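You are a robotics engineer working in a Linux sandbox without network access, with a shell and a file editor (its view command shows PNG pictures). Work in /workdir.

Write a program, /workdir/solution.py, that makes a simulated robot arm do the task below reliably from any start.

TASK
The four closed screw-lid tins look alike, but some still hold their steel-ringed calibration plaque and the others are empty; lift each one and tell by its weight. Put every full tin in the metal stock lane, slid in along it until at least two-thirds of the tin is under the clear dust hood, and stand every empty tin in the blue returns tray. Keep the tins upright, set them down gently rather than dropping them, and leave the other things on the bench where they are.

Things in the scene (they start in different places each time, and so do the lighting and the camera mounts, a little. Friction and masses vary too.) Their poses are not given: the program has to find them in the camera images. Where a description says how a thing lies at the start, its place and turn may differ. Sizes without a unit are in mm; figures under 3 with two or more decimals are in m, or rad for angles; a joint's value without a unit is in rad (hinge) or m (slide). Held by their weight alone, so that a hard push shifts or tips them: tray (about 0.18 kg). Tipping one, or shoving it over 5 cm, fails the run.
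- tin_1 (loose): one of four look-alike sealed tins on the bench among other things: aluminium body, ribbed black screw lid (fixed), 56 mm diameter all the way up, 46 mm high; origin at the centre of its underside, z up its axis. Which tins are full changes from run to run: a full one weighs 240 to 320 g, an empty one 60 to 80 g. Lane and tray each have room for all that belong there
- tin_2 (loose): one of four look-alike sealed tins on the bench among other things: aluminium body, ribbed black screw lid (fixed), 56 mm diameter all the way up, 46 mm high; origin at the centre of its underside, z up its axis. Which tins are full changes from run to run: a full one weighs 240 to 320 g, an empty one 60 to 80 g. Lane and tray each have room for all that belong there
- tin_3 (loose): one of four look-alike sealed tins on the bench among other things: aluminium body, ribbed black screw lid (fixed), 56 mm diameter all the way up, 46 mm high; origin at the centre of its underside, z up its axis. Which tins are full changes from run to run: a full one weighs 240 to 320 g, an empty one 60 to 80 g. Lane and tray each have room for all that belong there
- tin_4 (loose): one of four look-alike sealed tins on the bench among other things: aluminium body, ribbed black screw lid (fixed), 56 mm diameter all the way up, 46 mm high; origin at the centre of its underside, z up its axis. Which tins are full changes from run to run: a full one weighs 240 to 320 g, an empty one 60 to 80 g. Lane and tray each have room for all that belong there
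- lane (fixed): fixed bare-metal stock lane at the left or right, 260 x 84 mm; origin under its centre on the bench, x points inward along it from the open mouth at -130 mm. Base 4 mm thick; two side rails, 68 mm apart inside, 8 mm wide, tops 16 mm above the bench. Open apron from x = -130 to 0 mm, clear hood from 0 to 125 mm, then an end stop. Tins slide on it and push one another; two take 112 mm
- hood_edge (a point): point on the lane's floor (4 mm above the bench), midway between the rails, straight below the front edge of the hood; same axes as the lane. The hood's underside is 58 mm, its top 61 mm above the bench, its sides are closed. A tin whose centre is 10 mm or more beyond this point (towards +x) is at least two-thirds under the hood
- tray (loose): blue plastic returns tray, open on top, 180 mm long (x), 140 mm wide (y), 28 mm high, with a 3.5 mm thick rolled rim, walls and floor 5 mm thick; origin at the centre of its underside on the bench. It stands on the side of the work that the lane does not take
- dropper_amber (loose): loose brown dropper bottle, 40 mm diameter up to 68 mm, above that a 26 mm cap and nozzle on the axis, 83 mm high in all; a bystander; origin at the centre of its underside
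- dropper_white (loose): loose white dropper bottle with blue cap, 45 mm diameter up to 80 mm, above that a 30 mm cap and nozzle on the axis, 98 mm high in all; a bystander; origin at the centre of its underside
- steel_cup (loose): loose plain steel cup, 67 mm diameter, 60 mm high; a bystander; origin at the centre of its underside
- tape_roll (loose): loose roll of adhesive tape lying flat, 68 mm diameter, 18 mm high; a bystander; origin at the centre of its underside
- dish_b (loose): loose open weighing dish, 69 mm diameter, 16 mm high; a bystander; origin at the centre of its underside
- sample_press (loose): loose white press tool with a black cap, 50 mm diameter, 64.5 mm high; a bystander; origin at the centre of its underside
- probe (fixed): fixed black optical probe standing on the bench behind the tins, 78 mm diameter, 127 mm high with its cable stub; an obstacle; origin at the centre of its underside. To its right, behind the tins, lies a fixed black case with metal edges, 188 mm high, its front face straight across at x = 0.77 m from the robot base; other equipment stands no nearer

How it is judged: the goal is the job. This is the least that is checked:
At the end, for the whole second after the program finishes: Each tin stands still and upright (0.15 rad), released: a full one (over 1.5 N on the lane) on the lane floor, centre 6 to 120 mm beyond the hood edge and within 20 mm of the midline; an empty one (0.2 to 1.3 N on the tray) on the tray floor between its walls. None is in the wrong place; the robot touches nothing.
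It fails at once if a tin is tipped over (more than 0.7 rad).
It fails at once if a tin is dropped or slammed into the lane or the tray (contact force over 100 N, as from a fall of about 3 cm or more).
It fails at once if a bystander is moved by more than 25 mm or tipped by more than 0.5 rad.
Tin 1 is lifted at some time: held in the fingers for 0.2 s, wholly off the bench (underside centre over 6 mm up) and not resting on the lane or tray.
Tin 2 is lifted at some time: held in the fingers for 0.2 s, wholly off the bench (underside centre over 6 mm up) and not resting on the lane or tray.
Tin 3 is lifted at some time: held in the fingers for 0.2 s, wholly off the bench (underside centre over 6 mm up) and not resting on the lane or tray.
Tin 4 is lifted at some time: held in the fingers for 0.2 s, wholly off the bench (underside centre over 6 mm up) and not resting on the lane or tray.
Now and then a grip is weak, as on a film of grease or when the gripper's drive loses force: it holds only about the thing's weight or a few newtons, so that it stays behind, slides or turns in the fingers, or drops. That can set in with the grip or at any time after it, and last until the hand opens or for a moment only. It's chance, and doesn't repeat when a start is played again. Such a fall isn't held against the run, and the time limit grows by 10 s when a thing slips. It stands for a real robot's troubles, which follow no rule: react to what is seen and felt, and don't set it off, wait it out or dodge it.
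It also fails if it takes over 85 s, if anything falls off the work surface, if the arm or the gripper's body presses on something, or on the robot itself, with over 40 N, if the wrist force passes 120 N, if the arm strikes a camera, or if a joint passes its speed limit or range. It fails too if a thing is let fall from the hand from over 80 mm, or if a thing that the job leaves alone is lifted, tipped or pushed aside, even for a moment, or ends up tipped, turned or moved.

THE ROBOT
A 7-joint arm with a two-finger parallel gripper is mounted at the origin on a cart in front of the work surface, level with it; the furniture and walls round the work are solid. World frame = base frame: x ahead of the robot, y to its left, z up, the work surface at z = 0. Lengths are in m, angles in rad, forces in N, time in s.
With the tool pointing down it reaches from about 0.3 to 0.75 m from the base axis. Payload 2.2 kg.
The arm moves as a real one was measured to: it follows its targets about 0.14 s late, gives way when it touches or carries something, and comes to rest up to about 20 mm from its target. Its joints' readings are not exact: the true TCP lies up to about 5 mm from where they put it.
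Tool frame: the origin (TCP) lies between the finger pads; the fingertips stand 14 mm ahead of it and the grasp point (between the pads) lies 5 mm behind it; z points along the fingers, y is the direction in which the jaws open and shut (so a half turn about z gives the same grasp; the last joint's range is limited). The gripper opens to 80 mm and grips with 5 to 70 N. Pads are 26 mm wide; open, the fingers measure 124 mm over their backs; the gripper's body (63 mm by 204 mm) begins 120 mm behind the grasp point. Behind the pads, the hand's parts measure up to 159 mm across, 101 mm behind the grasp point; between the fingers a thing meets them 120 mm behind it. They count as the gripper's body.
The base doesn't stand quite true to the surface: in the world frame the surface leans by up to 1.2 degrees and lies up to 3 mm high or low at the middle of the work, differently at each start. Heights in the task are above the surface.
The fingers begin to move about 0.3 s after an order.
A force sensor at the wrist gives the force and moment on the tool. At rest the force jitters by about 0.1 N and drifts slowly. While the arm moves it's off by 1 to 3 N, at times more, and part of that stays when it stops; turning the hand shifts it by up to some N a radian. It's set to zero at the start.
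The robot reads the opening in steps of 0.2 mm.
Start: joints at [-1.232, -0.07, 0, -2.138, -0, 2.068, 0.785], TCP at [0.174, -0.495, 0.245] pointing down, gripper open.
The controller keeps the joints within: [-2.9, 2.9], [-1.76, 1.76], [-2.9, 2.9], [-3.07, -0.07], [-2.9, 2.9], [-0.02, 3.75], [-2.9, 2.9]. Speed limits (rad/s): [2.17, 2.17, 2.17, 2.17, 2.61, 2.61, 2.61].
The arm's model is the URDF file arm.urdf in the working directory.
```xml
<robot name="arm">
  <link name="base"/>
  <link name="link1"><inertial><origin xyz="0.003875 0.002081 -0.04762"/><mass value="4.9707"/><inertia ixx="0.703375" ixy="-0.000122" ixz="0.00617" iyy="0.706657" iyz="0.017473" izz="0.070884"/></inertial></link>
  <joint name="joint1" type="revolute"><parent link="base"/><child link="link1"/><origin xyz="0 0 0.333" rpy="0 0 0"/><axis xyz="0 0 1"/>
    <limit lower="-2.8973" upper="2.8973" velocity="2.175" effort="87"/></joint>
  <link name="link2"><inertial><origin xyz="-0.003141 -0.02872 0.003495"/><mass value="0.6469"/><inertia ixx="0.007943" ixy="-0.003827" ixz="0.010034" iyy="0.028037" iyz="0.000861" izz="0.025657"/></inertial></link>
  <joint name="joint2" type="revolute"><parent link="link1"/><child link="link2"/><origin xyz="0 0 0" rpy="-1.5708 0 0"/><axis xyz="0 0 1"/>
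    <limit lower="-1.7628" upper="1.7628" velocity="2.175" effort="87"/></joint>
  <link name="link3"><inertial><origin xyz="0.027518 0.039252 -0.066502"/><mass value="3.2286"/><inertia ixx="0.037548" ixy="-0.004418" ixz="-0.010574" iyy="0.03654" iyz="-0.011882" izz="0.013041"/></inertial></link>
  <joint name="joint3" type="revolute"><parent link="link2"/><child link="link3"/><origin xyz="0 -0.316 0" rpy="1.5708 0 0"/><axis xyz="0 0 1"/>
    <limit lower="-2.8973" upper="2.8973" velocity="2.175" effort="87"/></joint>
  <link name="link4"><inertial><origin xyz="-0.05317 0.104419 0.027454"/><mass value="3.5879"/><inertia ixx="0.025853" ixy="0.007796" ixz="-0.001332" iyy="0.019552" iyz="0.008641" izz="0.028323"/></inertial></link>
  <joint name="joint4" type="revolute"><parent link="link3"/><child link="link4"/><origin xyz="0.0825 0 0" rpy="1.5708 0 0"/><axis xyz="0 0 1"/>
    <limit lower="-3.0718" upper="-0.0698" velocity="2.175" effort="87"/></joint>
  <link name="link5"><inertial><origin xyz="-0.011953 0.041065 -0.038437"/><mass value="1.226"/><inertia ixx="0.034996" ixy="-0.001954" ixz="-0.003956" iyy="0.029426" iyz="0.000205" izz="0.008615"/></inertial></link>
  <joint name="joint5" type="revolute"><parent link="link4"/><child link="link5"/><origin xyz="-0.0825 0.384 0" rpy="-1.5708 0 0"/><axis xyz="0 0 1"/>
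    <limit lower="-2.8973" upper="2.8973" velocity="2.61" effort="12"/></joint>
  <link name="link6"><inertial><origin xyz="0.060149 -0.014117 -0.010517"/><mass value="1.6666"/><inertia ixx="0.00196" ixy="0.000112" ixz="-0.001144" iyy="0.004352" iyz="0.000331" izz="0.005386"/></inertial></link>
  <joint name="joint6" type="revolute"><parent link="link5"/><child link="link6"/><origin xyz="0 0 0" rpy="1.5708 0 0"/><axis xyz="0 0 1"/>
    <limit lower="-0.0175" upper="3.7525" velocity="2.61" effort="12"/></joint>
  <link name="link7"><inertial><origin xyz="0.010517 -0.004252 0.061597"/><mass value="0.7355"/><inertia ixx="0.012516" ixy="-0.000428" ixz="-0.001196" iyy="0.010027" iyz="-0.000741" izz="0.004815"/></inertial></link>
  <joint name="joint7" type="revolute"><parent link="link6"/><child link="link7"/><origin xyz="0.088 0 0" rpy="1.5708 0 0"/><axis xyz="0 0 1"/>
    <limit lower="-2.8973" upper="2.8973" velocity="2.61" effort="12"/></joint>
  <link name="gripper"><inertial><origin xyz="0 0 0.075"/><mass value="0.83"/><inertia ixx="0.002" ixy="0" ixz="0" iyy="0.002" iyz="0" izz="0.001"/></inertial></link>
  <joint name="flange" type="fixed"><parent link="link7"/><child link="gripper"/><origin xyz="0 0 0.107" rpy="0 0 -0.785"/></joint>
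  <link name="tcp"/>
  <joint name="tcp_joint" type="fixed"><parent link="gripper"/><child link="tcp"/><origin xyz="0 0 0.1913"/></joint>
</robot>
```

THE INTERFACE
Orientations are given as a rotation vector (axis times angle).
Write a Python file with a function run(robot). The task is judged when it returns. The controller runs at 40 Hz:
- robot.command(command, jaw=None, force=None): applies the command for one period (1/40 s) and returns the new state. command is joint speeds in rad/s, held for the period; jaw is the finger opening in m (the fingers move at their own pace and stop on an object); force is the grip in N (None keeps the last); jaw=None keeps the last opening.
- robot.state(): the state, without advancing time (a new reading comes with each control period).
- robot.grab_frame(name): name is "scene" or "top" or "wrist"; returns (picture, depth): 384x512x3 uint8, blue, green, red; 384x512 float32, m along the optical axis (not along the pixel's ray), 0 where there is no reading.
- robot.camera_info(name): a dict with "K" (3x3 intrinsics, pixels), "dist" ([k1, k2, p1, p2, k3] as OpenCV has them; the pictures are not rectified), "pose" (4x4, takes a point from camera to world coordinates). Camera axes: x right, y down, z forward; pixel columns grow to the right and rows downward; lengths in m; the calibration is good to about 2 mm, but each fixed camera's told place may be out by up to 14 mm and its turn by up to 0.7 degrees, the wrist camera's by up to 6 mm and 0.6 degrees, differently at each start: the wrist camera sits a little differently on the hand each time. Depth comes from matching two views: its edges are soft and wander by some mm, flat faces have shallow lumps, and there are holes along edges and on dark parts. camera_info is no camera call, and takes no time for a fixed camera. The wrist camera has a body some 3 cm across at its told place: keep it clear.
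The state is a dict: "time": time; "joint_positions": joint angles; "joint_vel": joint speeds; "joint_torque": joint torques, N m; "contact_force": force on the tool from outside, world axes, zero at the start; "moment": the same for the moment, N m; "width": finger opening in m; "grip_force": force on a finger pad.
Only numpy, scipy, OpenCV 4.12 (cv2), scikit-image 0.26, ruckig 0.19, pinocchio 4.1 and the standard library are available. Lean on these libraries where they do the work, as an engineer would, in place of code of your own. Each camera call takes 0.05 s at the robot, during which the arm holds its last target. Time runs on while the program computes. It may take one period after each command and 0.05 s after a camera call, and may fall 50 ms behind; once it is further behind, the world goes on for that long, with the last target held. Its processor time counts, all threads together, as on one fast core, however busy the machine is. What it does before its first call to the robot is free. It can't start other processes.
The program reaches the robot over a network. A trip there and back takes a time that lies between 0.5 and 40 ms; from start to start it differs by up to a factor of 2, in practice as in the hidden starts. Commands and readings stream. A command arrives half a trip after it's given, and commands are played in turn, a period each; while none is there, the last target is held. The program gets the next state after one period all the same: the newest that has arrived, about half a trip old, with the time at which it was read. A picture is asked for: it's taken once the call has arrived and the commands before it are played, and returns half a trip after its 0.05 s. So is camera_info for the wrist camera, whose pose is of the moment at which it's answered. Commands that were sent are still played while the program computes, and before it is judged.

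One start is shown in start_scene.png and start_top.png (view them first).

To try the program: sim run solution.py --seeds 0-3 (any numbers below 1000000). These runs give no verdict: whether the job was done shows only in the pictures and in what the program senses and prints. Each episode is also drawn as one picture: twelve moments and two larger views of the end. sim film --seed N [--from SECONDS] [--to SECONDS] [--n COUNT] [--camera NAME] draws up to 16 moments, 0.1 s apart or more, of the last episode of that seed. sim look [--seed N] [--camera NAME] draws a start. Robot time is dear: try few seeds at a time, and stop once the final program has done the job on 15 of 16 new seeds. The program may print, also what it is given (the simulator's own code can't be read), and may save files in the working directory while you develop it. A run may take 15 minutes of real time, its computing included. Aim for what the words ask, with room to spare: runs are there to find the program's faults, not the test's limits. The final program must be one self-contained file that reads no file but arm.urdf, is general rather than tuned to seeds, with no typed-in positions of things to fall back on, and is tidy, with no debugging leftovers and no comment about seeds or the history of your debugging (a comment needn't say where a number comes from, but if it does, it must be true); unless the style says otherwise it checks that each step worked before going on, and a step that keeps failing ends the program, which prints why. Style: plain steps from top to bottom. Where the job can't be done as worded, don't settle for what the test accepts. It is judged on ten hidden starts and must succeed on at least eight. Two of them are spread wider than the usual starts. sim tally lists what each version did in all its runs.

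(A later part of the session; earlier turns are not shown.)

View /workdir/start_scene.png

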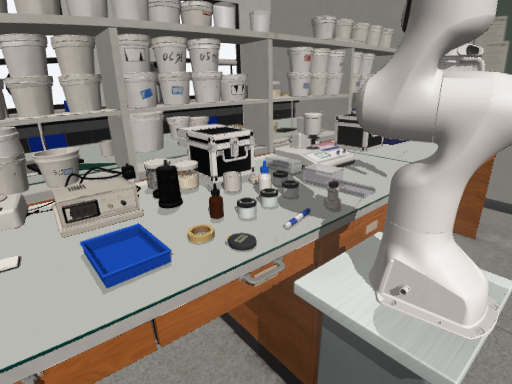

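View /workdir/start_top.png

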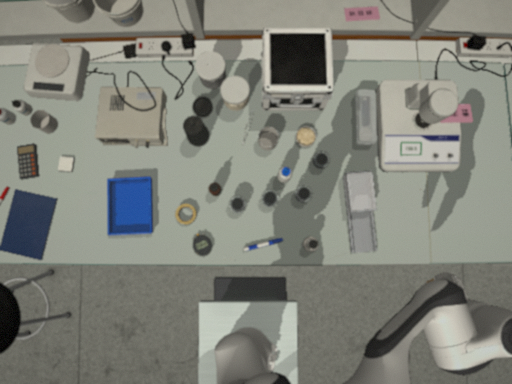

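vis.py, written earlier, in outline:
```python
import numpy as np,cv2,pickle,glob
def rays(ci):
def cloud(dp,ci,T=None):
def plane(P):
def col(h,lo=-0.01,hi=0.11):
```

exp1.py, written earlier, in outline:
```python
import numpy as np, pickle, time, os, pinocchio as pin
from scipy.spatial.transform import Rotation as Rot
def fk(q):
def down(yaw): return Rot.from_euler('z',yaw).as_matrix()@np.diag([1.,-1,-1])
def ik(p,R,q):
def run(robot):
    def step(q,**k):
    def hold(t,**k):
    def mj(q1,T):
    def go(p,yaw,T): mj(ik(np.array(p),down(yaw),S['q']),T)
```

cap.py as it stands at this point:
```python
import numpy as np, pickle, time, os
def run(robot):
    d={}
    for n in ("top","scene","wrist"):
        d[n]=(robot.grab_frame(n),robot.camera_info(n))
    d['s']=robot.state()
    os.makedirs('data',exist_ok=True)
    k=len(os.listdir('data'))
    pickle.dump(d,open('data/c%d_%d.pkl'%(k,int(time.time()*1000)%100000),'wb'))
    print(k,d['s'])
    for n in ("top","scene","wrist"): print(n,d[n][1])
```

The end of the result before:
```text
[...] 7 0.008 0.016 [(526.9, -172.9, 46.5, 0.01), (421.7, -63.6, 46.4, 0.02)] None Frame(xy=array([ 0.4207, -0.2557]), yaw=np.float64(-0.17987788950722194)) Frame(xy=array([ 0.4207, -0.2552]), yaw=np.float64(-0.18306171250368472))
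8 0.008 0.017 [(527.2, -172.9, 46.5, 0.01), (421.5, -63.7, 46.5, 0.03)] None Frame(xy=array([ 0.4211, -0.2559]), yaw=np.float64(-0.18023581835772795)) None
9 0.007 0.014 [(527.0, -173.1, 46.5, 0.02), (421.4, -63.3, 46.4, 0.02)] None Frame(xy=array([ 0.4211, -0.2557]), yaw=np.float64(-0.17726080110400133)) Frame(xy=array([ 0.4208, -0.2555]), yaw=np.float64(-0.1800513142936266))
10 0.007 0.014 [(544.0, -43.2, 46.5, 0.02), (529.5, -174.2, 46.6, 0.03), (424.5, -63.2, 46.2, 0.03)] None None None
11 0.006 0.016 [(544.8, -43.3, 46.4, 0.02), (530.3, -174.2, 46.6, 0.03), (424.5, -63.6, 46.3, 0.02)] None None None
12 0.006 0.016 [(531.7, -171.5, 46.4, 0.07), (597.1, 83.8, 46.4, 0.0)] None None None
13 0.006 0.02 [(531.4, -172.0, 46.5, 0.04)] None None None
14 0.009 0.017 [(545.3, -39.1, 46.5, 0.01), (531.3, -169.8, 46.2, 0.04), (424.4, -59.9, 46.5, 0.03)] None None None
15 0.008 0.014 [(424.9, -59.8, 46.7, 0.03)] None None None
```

```bash
cd /workdir; cat > wrap.txt <<'E'

_run = run
def run(robot):
    import pickle, os, traceback
    L, P = [], []
    class W:
        def state(s): return robot.state()
        def camera_info(s, n):
            c = robot.camera_info(n); P.append(('info', n, c)); return c
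        def command(s, u, jaw=None, force=None):
            st = robot.command(u, jaw=jaw, force=force); L.append(dict(st, u=np.array(u), jaw=jaw, want=JOB[0].arm.q.copy() if JOB and hasattr(JOB[0],'arm') else st['joint_positions'])); return st
        def grab_frame(s, n):
            f = robot.grab_frame(n); P.append(('pic', n, f, len(L))); return f
    JOB = []
    _init = Job.__init__
    def init(self, *a): JOB.append(self); _init(self, *a)
    Job.__init__ = init
    try: _run(W())
    except Exception: print(traceback.format_exc())
    j = JOB[0]; name = 'data/r_%05d.pkl' % (abs(hash(float(P[0][2]['pose'][0, 3]))) % 100000)
    pickle.dump(dict(L=L, P=P, mount=j.wrist.mount, map=j.bench.height, lane=j.lane and (j.lane.xy, j.lane.yaw), tray=j.tray and (j.tray.xy, j.tray.yaw)), open(name, 'wb')); print(name, 'mount', (j.wrist.mount[:3,3]*1000).round(1))
E
cat > dev.sh <<'E'
cat solution.py wrap.txt > dev.py; sim run dev.py --seeds $1
E
cat > show.py <<'E'
import sys
from vis import *
from exp1 import fk
d=pickle.load(open('data/r_%s.pkl'%sys.argv[1],'rb'));L=d['L']
a,b=(float(sys.argv[2]),float(sys.argv[3])) if len(sys.argv)>2 else (0,999)
pics=[(L[max(p[3]-1,0)]['time'],p[2][0]) for p in d['P'] if p[0]=='pic']
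pics=[p for p in pics if a<=p[0]<=b]
L=[l for l in L if a<=l['time']<=b]
g=lambda k:np.array([l[k] for l in L]);t=g('time')
p=np.array([fk(q)[:3,3] for q in g('joint_positions')]);w=np.array([fk(q)[:3,3] for q in g('want')]);w=np.vstack([w[:1],w[:-1]])
plot(t,[('p',p),('z',p[:,2]),('err',np.clip((p-w)*1000,-10,10)),('F',g('contact_force')),('Fz',g('contact_force')[:,2]),('w',g('width')),('grip',g('grip_force'))],'p0.png',H=200)
ims=[]
for tt,im in pics:
    im=cv2.resize(im,(384,288),interpolation=cv2.INTER_AREA) if len(pics)>9 else im.copy();cv2.putText(im,'%.1f'%tt,(5,20),0,.7,(0,0,255),2);ims.append(im)
n=5 if len(pics)>9 else 3
while len(ims)%n:ims.append(ims[0]*0)
cv2.imwrite('w0.png',np.vstack([np.hstack(ims[k:k+n]) for k in range(0,len(ims),n)]))
cv2.imwrite('map.png',cv2.resize(col(d['map'][::-1,::-1]),None,fx=4,fy=4,interpolation=cv2.INTER_NEAREST))
E
sh dev.sh 0
```

```text
seed 0: ran (57.2 s, 0.71 s of it while the program computed)
  peaks (forces smoothed over 0.04 s; joint_speed as a share of its limit): {'wrist_N': 9.78, 'joint_speed': 0.68}
  printed:
      5.4 s  lane at [ 0.426 -0.253], tray at [0.48  0.297], tins at [[0.6, 0.085], [0.533, -0.169], [0.547, -0.039], [0.428, -0.059]]
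      9.9 s  tin A: 2.90 N, slid -1.1 h 68.1 tilt 0.02 grip 50
      9.9 s  tin A weighs 2.90 N: full
     12.9 s  lane moved [-1.1  0.5]
     12.9 s  shift [ -2.    1.1 -24.9] inhand [ 0.8 -0.3 13.1] tilt 0.02
     14.4 s  touch err [ 0.7  0.1 -0.1] F 23.2
     15.8 s  lid h 50.3 tilt 0.02 tray [-171.7 -522.1] lane [-49.2   0.3]
     19.1 s  pushed to [21.70329813 -0.17195827] jam False F [-0.01394443 -0.0635101   0.51784768]
     24.8 s  tin C: 3.07 N, slid -1.3 h 68.2 tilt 0.02 grip 50
     24.8 s  tin C weighs 3.07 N: full
     27.4 s  lane moved [-0.2 -0. ]
     27.4 s  shift [ -0.7  -0.1 -25.1] inhand [ 0.2  0.4 13.3] tilt 0.01
     29.0 s  touch err [ 0.9 -0.  -0.1] F 24.8
     30.4 s  lid h 50.3 tilt 0.01 tray [-171.4 -522.7] lane [-48.5  -0.2]
     33.6 s  pushed to [21.57061502 -0.11997599] jam False F [-1.33147307  0.24167114  0.62841193]
     39.2 s  tin D: 0.81 N, slid -1.4 h 69.0 tilt 0.02 grip 50
     39.2 s  tin D weighs 0.81 N: empty
     41.8 s  shift [  0.4  -1.5 -36.4] inhand [ 0.1  0.4 13.4] tilt 0.02
     43.3 s  touch err [0.5 0.2 3.8] F 7.3
     44.5 s  lid h 51.4 tilt 0.02 tray [ 1.5 29.2] lane [-52.7 578.1]
     44.5 s  tin D stands in the tray
     49.9 s  tin B: 0.87 N, slid -1.5 h 68.7 tilt 0.01 grip 50
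     49.9 s  tin B weighs 0.87 N: empty
     52.8 s  shift [  0.3  -1.  -36.2] inhand [-0.   0.4 13.5] tilt 0.01
     54.5 s  touch err [ 0.8 -0.   0.2] F 11.5
     55.8 s  lid h 51.3 tilt 0.02 tray [-47.8 -17.7] lane [-85.3 518.4]
     55.8 s  tin B stands in the tray
     55.8 s  all four tins are in their places
    data/r_02496.pkl mount [  73.8   -7.  -171.2]
seed 0 drawn, picture: /workdir/pics/film_5_0.png
1 run
```

```bash
cd /workdir; python3 show.py 02496
```

View /workdir/p0.png

View /workdir/w0.png

View /workdir/pics/film_5_0.png

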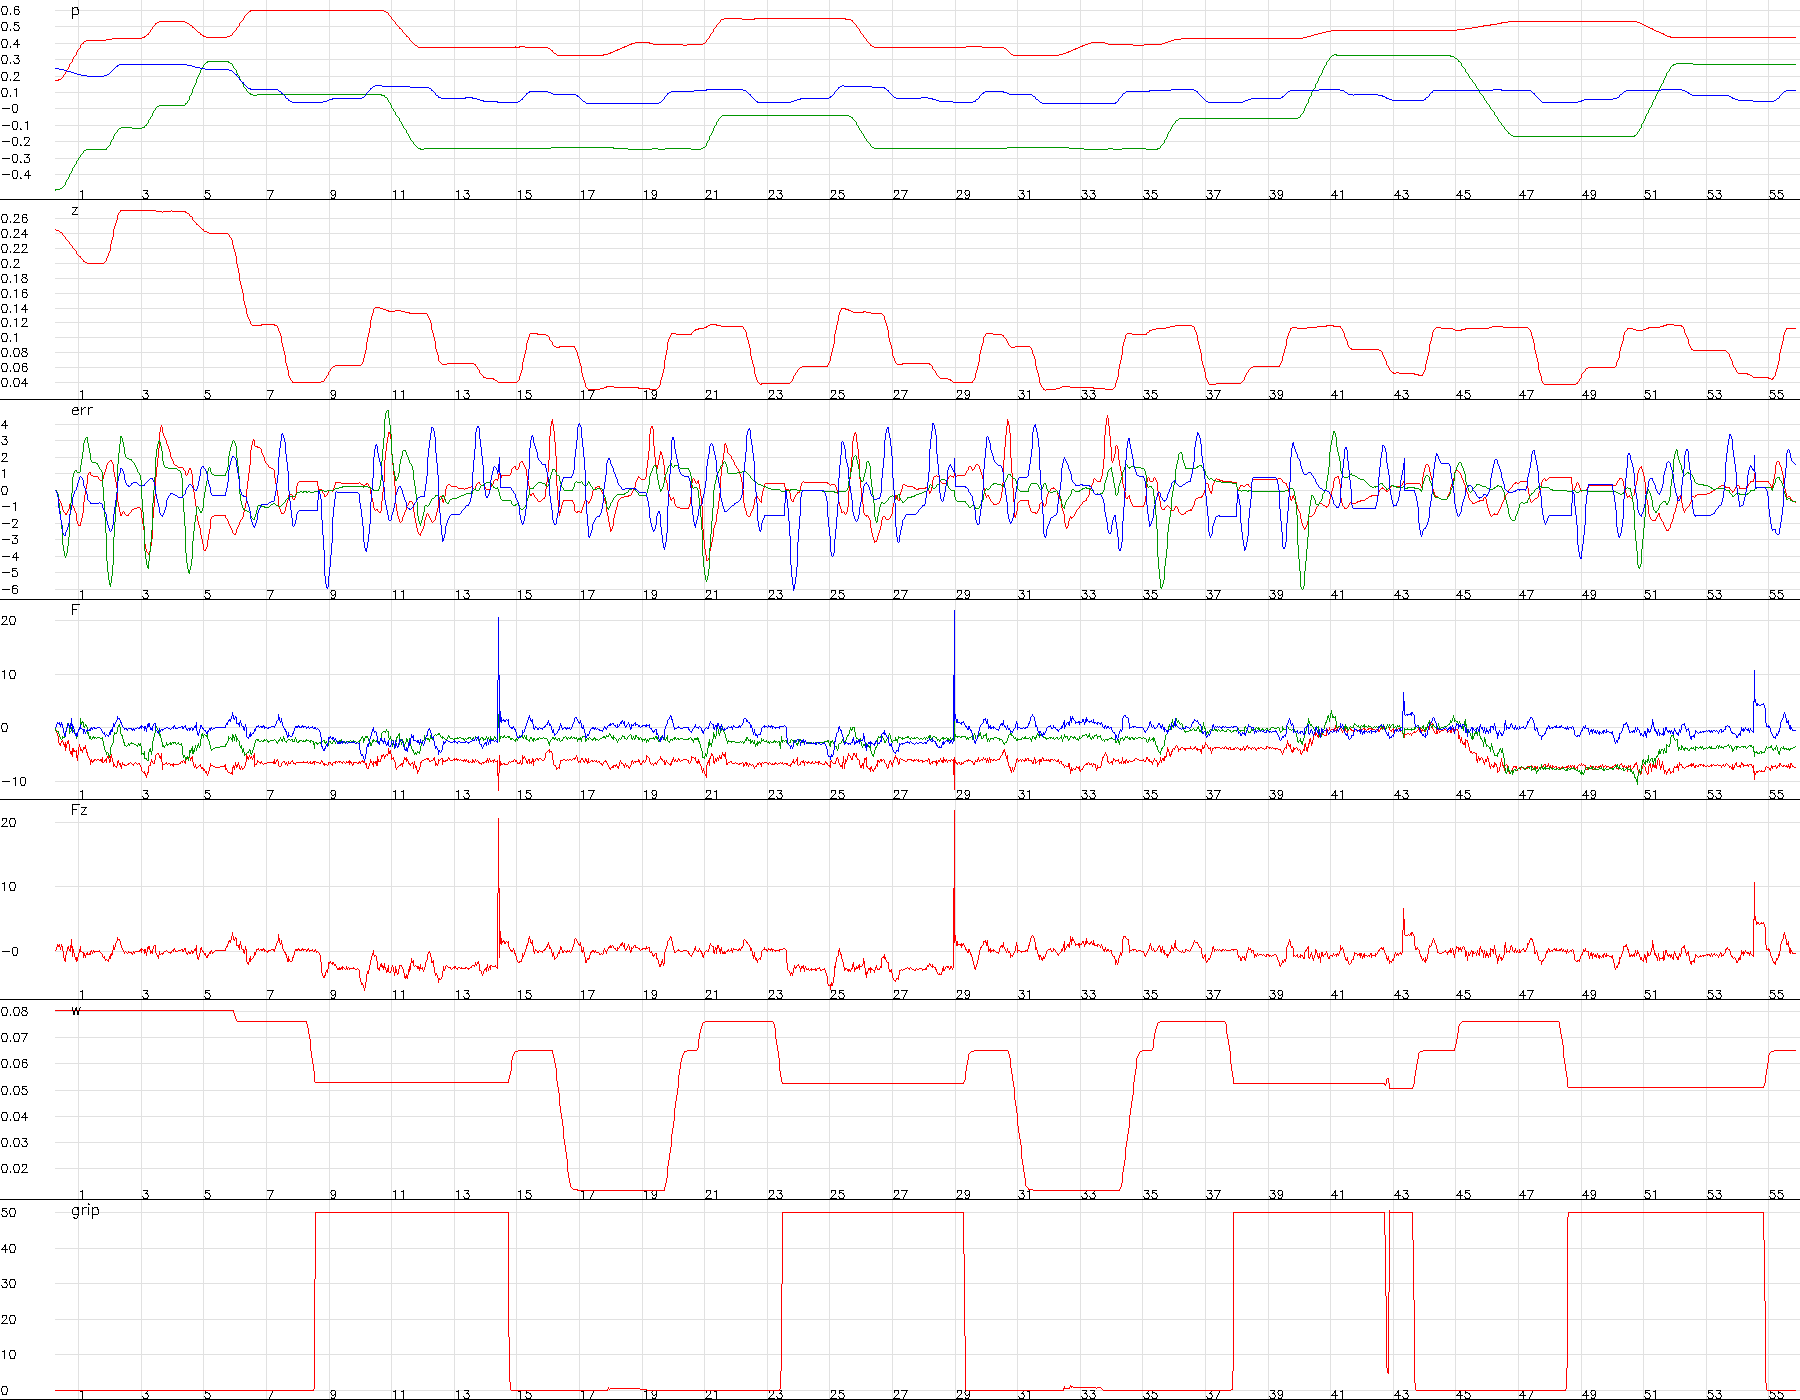

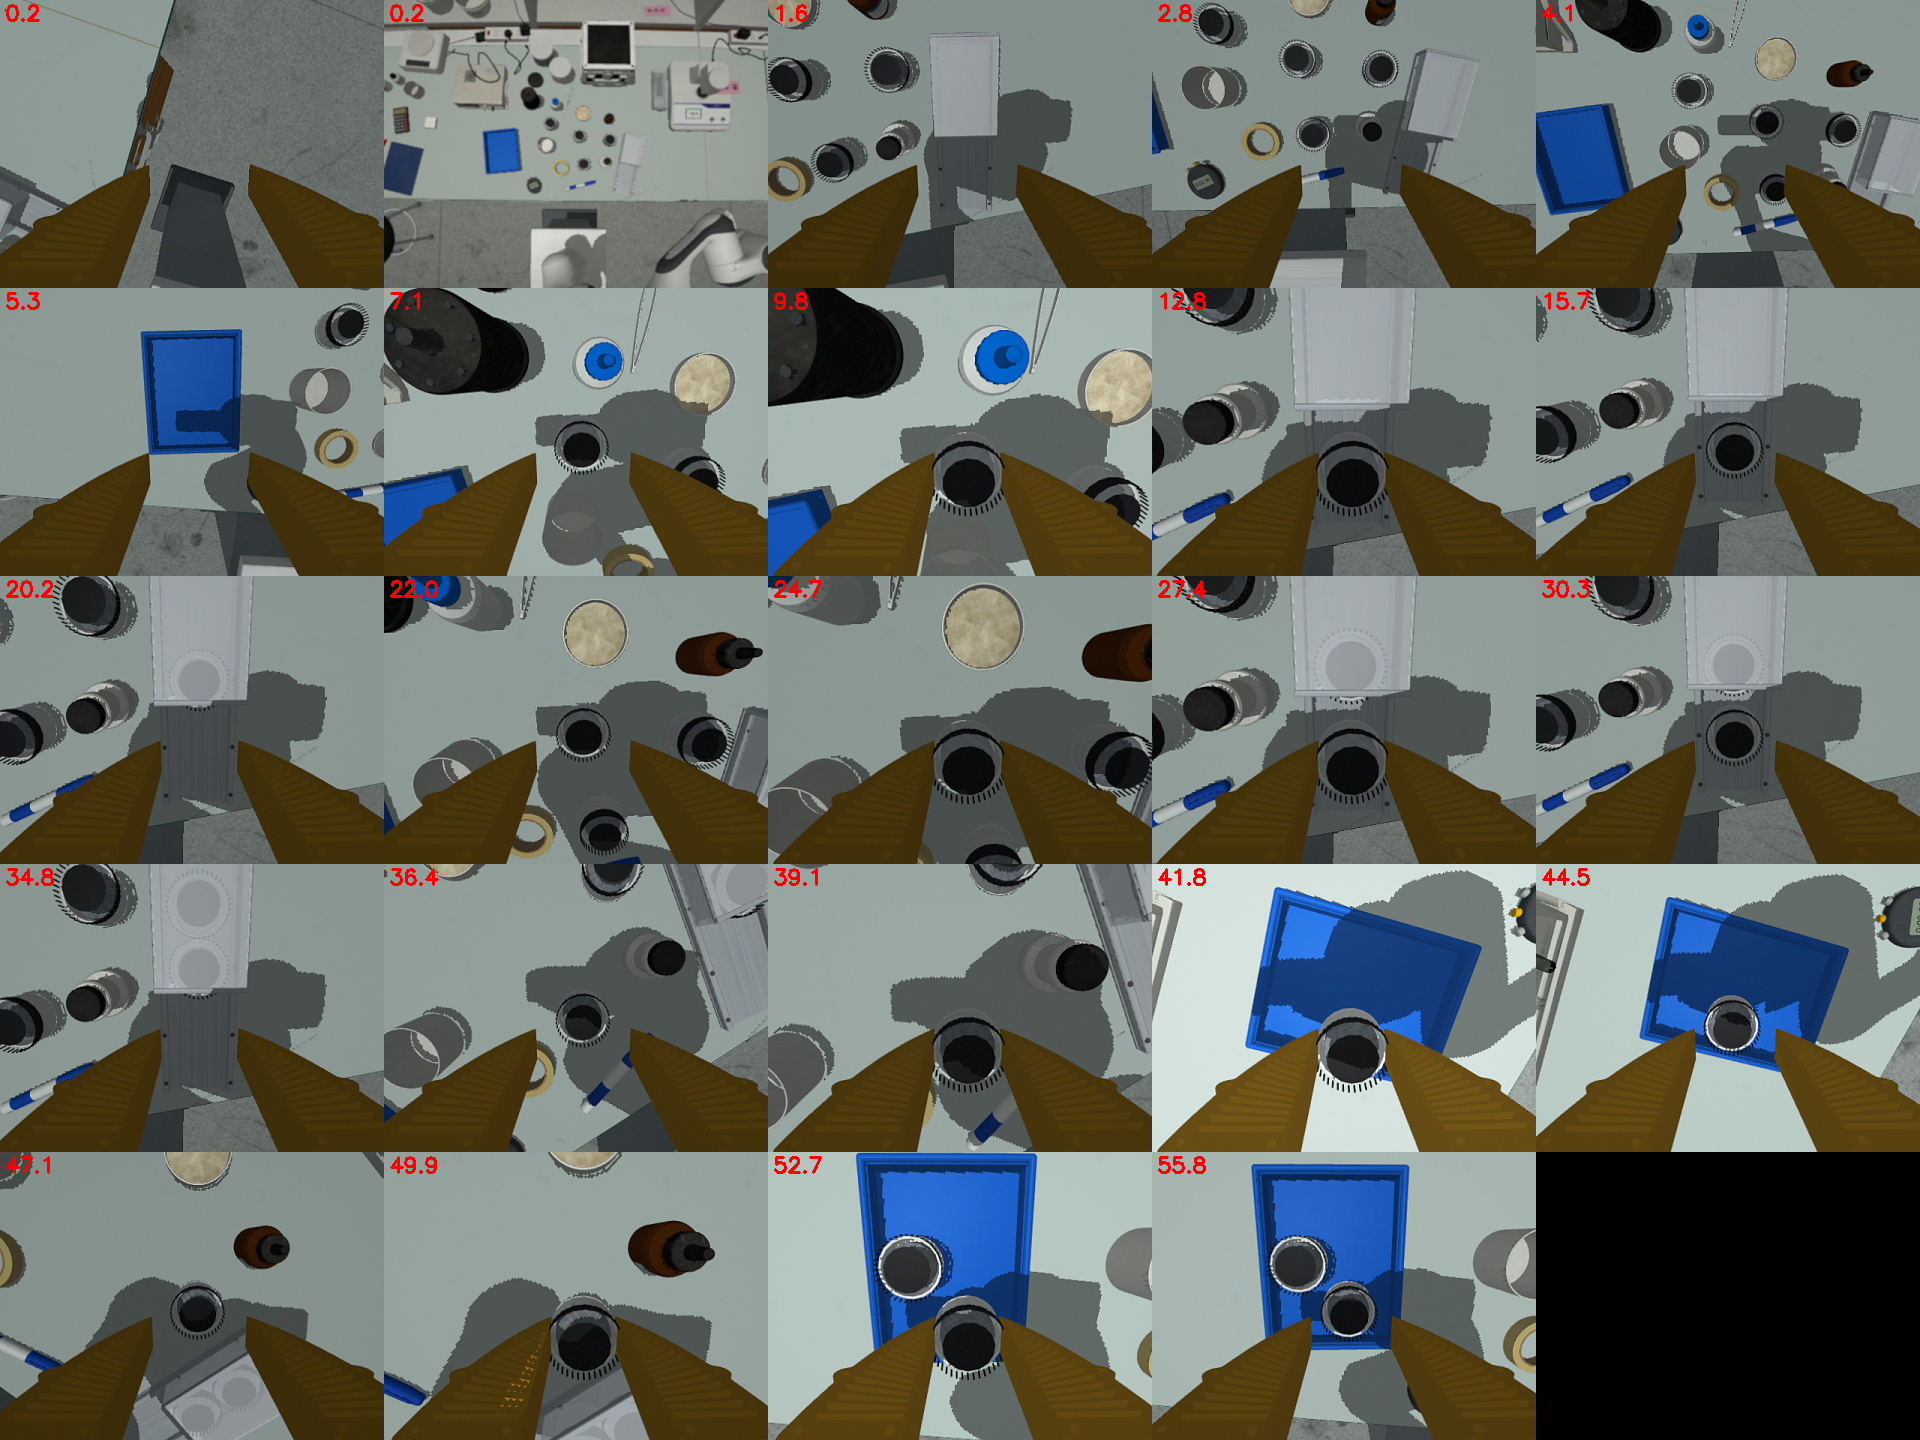

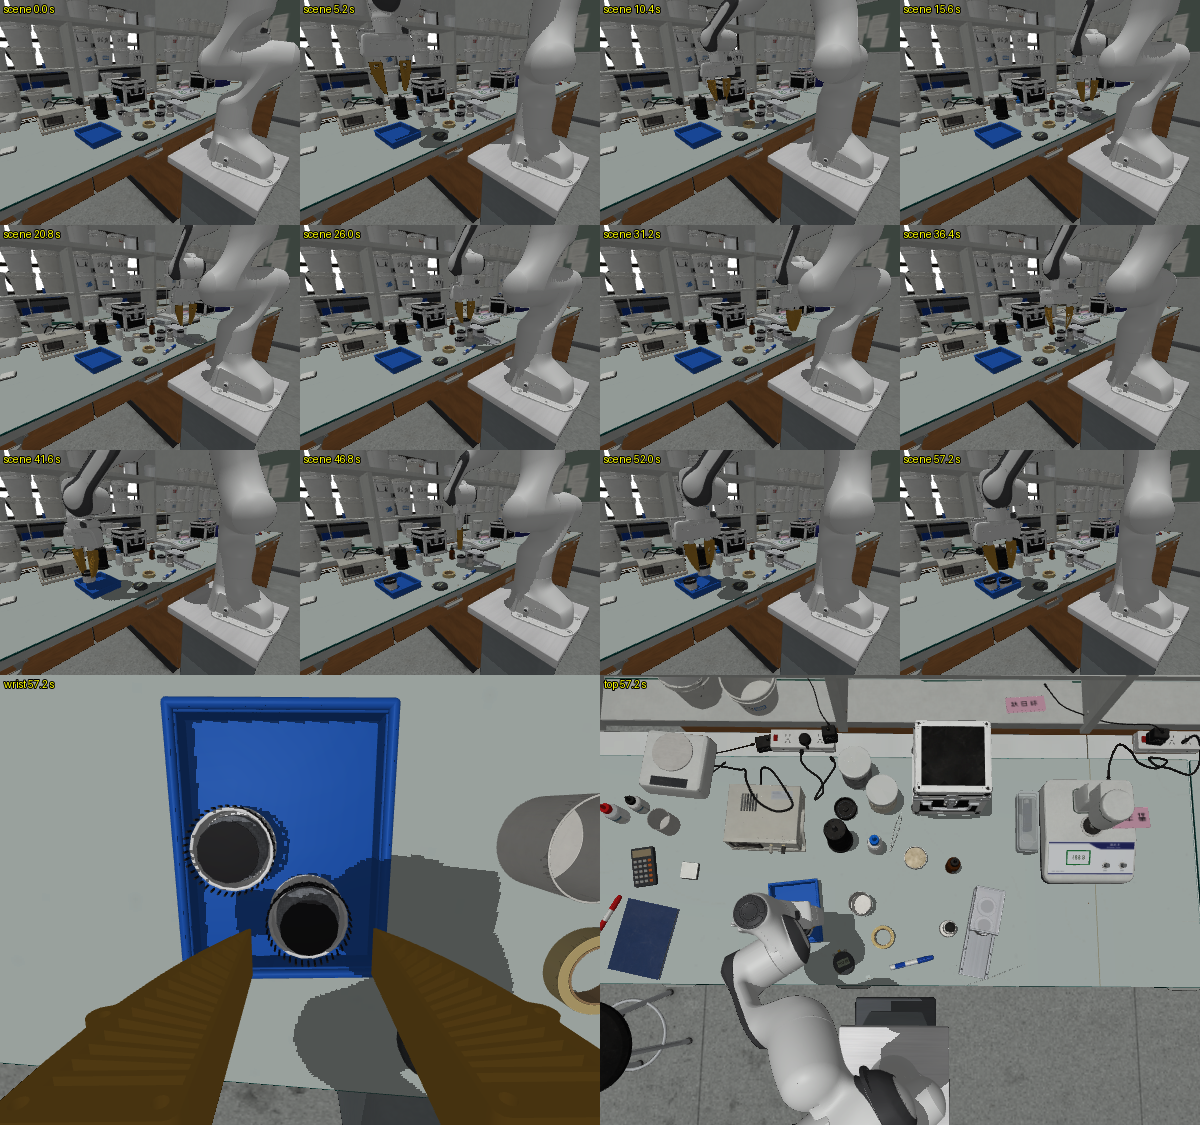

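```bash
cd /workdir; mkdir -p tops; cat > cap.py <<'E'
import pickle
def run(robot):
    d=(robot.grab_frame('top'),robot.camera_info('top'))
    pickle.dump(d,open('tops/%05d.pkl'%(abs(hash(float(d[1]['pose'][0,3])))%100000),'wb'));print(abs(hash(float(d[1]['pose'][0,3])))%100000)
E
sim run cap.py --seeds 2-31 | grep -A2 '^seed' | grep -v -e peaks -e printed -e '--' | head -3
cat > t4.py <<'E'
import pickle,glob,time,numpy as np,solution as S,cv2
from vis import col
np.set_printoptions(precision=3,suppress=True)
class R:
    def __init__(s,ci):s.ci=ci
    def camera_info(s,n):return s.ci
I=[]
for f in sorted(glob.glob('tops/*')):
    fr,ci=pickle.load(open(f,'rb'))
    cam=S.Camera(R(ci),'top');v=S.View(*fr,cam,ci['pose'])
    t,l,d=S.find_tray(v,.025),S.find_lane(v,.009,.022),S.find_rough_lids(v)
    print(f,t and np.r_[t.xy,t.yaw],l and np.r_[l.xy,l.yaw],len(d),np.round(d,2).tolist())
    I.append(fr[0][80:275,95:405])
while len(I)%6:I.append(I[0]*0)
cv2.imwrite('m.png',np.vstack([np.hstack(I[k:k+6]) for k in range(0,len(I),6)]))
E
python3 t4.py
```

View /workdir/m.png

```text
seed 2: ran (1.36 s)
seed 3: ran (1.36 s)
seed 4: ran (1.35 s)
tops/02976.pkl [ 0.455 -0.373 -0.202] [ 0.499  0.268 -0.055] 4 [[0.5, 0.02], [0.63, 0.08], [0.53, -0.2], [0.68, -0.14]]
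tops/03936.pkl [ 0.389 -0.292  0.038] [ 0.545  0.298 -0.176] 4 [[0.56, -0.3], [0.46, -0.1], [0.67, -0.22], [0.68, -0.11]]
tops/07840.pkl [ 0.386  0.328 -0.183] [ 0.49  -0.305 -0.199] 4 [[0.46, -0.18], [0.46, 0.11], [0.55, -0.19], [0.66, -0.11]]
tops/17728.pkl [0.424 0.404 0.053] [ 0.508 -0.258 -0.041] 4 [[0.58, 0.12], [0.43, -0.07], [0.69, 0.08], [0.49, 0.04]]
tops/21184.pkl [ 0.492 -0.33  -0.207] [0.505 0.305 0.005] 4 [[0.39, -0.15], [0.43, 0.09], [0.53, 0.04], [0.59, 0.11]]
tops/23104.pkl [ 0.436  0.356 -0.067] [ 0.482 -0.296  0.099] 4 [[0.52, 0.14], [0.61, -0.05], [0.66, -0.14], [0.42, 0.19]]
tops/25824.pkl [ 0.445 -0.411  0.028] [ 0.455  0.395 -0.177] 4 [[0.57, -0.14], [0.48, 0.06], [0.57, 0.03], [0.49, -0.18]]
tops/27488.pkl [ 0.524  0.374 -0.225] [ 0.476 -0.347 -0.066] 4 [[0.6, -0.12], [0.58, 0.22], [0.42, -0.15], [0.62, -0.23]]
tops/27872.pkl [0.516 0.265 0.152] [ 0.401 -0.352  0.   ] 4 [[0.53, -0.01], [0.63, -0.3], [0.63, -0.07], [0.51, -0.24]]
tops/29056.pkl [ 0.538  0.362 -0.073] [ 0.499 -0.277 -0.169] 4 [[0.55, -0.11], [0.54, 0.22], [0.44, -0.1], [0.44, 0.04]]
tops/30080.pkl [ 0.477 -0.363  0.174] [ 0.47   0.27  -0.008] 4 [[0.6, -0.15], [0.62, 0.08], [0.42, -0.17], [0.45, -0.07]]
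tops/30240.pkl [ 0.429  0.382 -0.152] [ 0.414 -0.397 -0.146] 4 [[0.61, -0.14], [0.52, 0.08], [0.45, -0.1], [0.56, -0.04]]
tops/35712.pkl [ 0.493 -0.363 -0.169] [ 0.47   0.299 -0.012] 4 [[0.65, -0.27], [0.61, 0.03], [0.66, -0.15], [0.49, -0.17]]
tops/37184.pkl [ 0.598 -0.269  0.246] [0.505 0.262 0.014] 4 [[0.55, -0.11], [0.5, 0.1], [0.43, -0.11], [0.67, -0.06]]
tops/42880.pkl [ 0.416  0.327 -0.171] [ 0.493 -0.335 -0.185] 4 [[0.42, 0.13], [0.62, -0.19], [0.53, 0.17], [0.61, 0.04]]
tops/46528.pkl [ 0.463  0.3   -0.075] [ 0.575 -0.278 -0.039] 4 [[0.58, -0.16], [0.38, -0.32], [0.6, 0.05], [0.46, 0.06]]
tops/48224.pkl [ 0.436 -0.421  0.206] [0.542 0.31  0.046] 4 [[0.48, 0.08], [0.52, -0.04], [0.6, -0.24], [0.47, -0.28]]
tops/50368.pkl [ 0.431 -0.416  0.209] [ 0.441  0.321 -0.14 ] 4 [[0.46, 0.12], [0.46, -0.14], [0.5, -0.01], [0.59, -0.01]]
tops/54688.pkl [ 0.441 -0.258 -0.236] [ 0.444  0.279 -0.036] 4 [[0.42, -0.12], [0.65, 0.07], [0.66, -0.24], [0.54, -0.09]]
tops/58752.pkl [0.434 0.36  0.168] [ 0.427 -0.297 -0.164] 4 [[0.59, -0.06], [0.54, 0.09], [0.43, 0.14], [0.44, -0.1]]
tops/59840.pkl [ 0.521  0.335 -0.188] [ 0.438 -0.323  0.024] 4 [[0.53, 0.19], [0.47, -0.2], [0.55, -0.1], [0.58, -0.19]]
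tops/67072.pkl [ 0.446  0.36  -0.049] [ 0.459 -0.303 -0.062] 4 [[0.61, -0.12], [0.45, 0.18], [0.54, 0.09], [0.49, -0.03]]
tops/74112.pkl [ 0.508 -0.306 -0.252] [ 0.475  0.366 -0.084] 4 [[0.58, 0.24], [0.49, -0.15], [0.62, 0.08], [0.64, -0.01]]
tops/75552.pkl [ 0.522 -0.356 -0.148] [ 0.544  0.294 -0.086] 4 [[0.58, -0.09], [0.72, -0.07], [0.44, -0.2], [0.54, 0.12]]
tops/78112.pkl [ 0.405  0.37  -0.171] [ 0.501 -0.241  0.043] 4 [[0.63, -0.11], [0.44, -0.04], [0.51, -0.11], [0.58, -0.04]]
tops/79744.pkl [ 0.396 -0.298  0.163] [0.514 0.3   0.044] 4 [[0.66, -0.14], [0.57, -0.04], [0.47, -0.07], [0.59, 0.15]]
tops/85728.pkl [0.46  0.342 0.237] [ 0.522 -0.299 -0.092] 5 [[0.56, -0.19], [0.55, 0.14], [0.48, -0.11], [0.45, 0.13], [0.73, -0.21]]
tops/88448.pkl [ 0.509 -0.321  0.166] [ 0.512  0.3   -0.108] 4 [[0.64, -0.16], [0.52, 0.04], [0.54, -0.07], [0.69, -0.08]]
tops/91936.pkl [ 0.438 -0.303  0.121] [0.517 0.308 0.119] 4 [[0.45, 0.08], [0.62, -0.01], [0.41, -0.15], [0.62, -0.19]]
tops/97856.pkl [ 0.526  0.328 -0.193] [ 0.629 -0.248 -0.159] 4 [[0.55, 0.19], [0.44, 0.15], [0.43, -0.09], [0.64, -0.12]]
```

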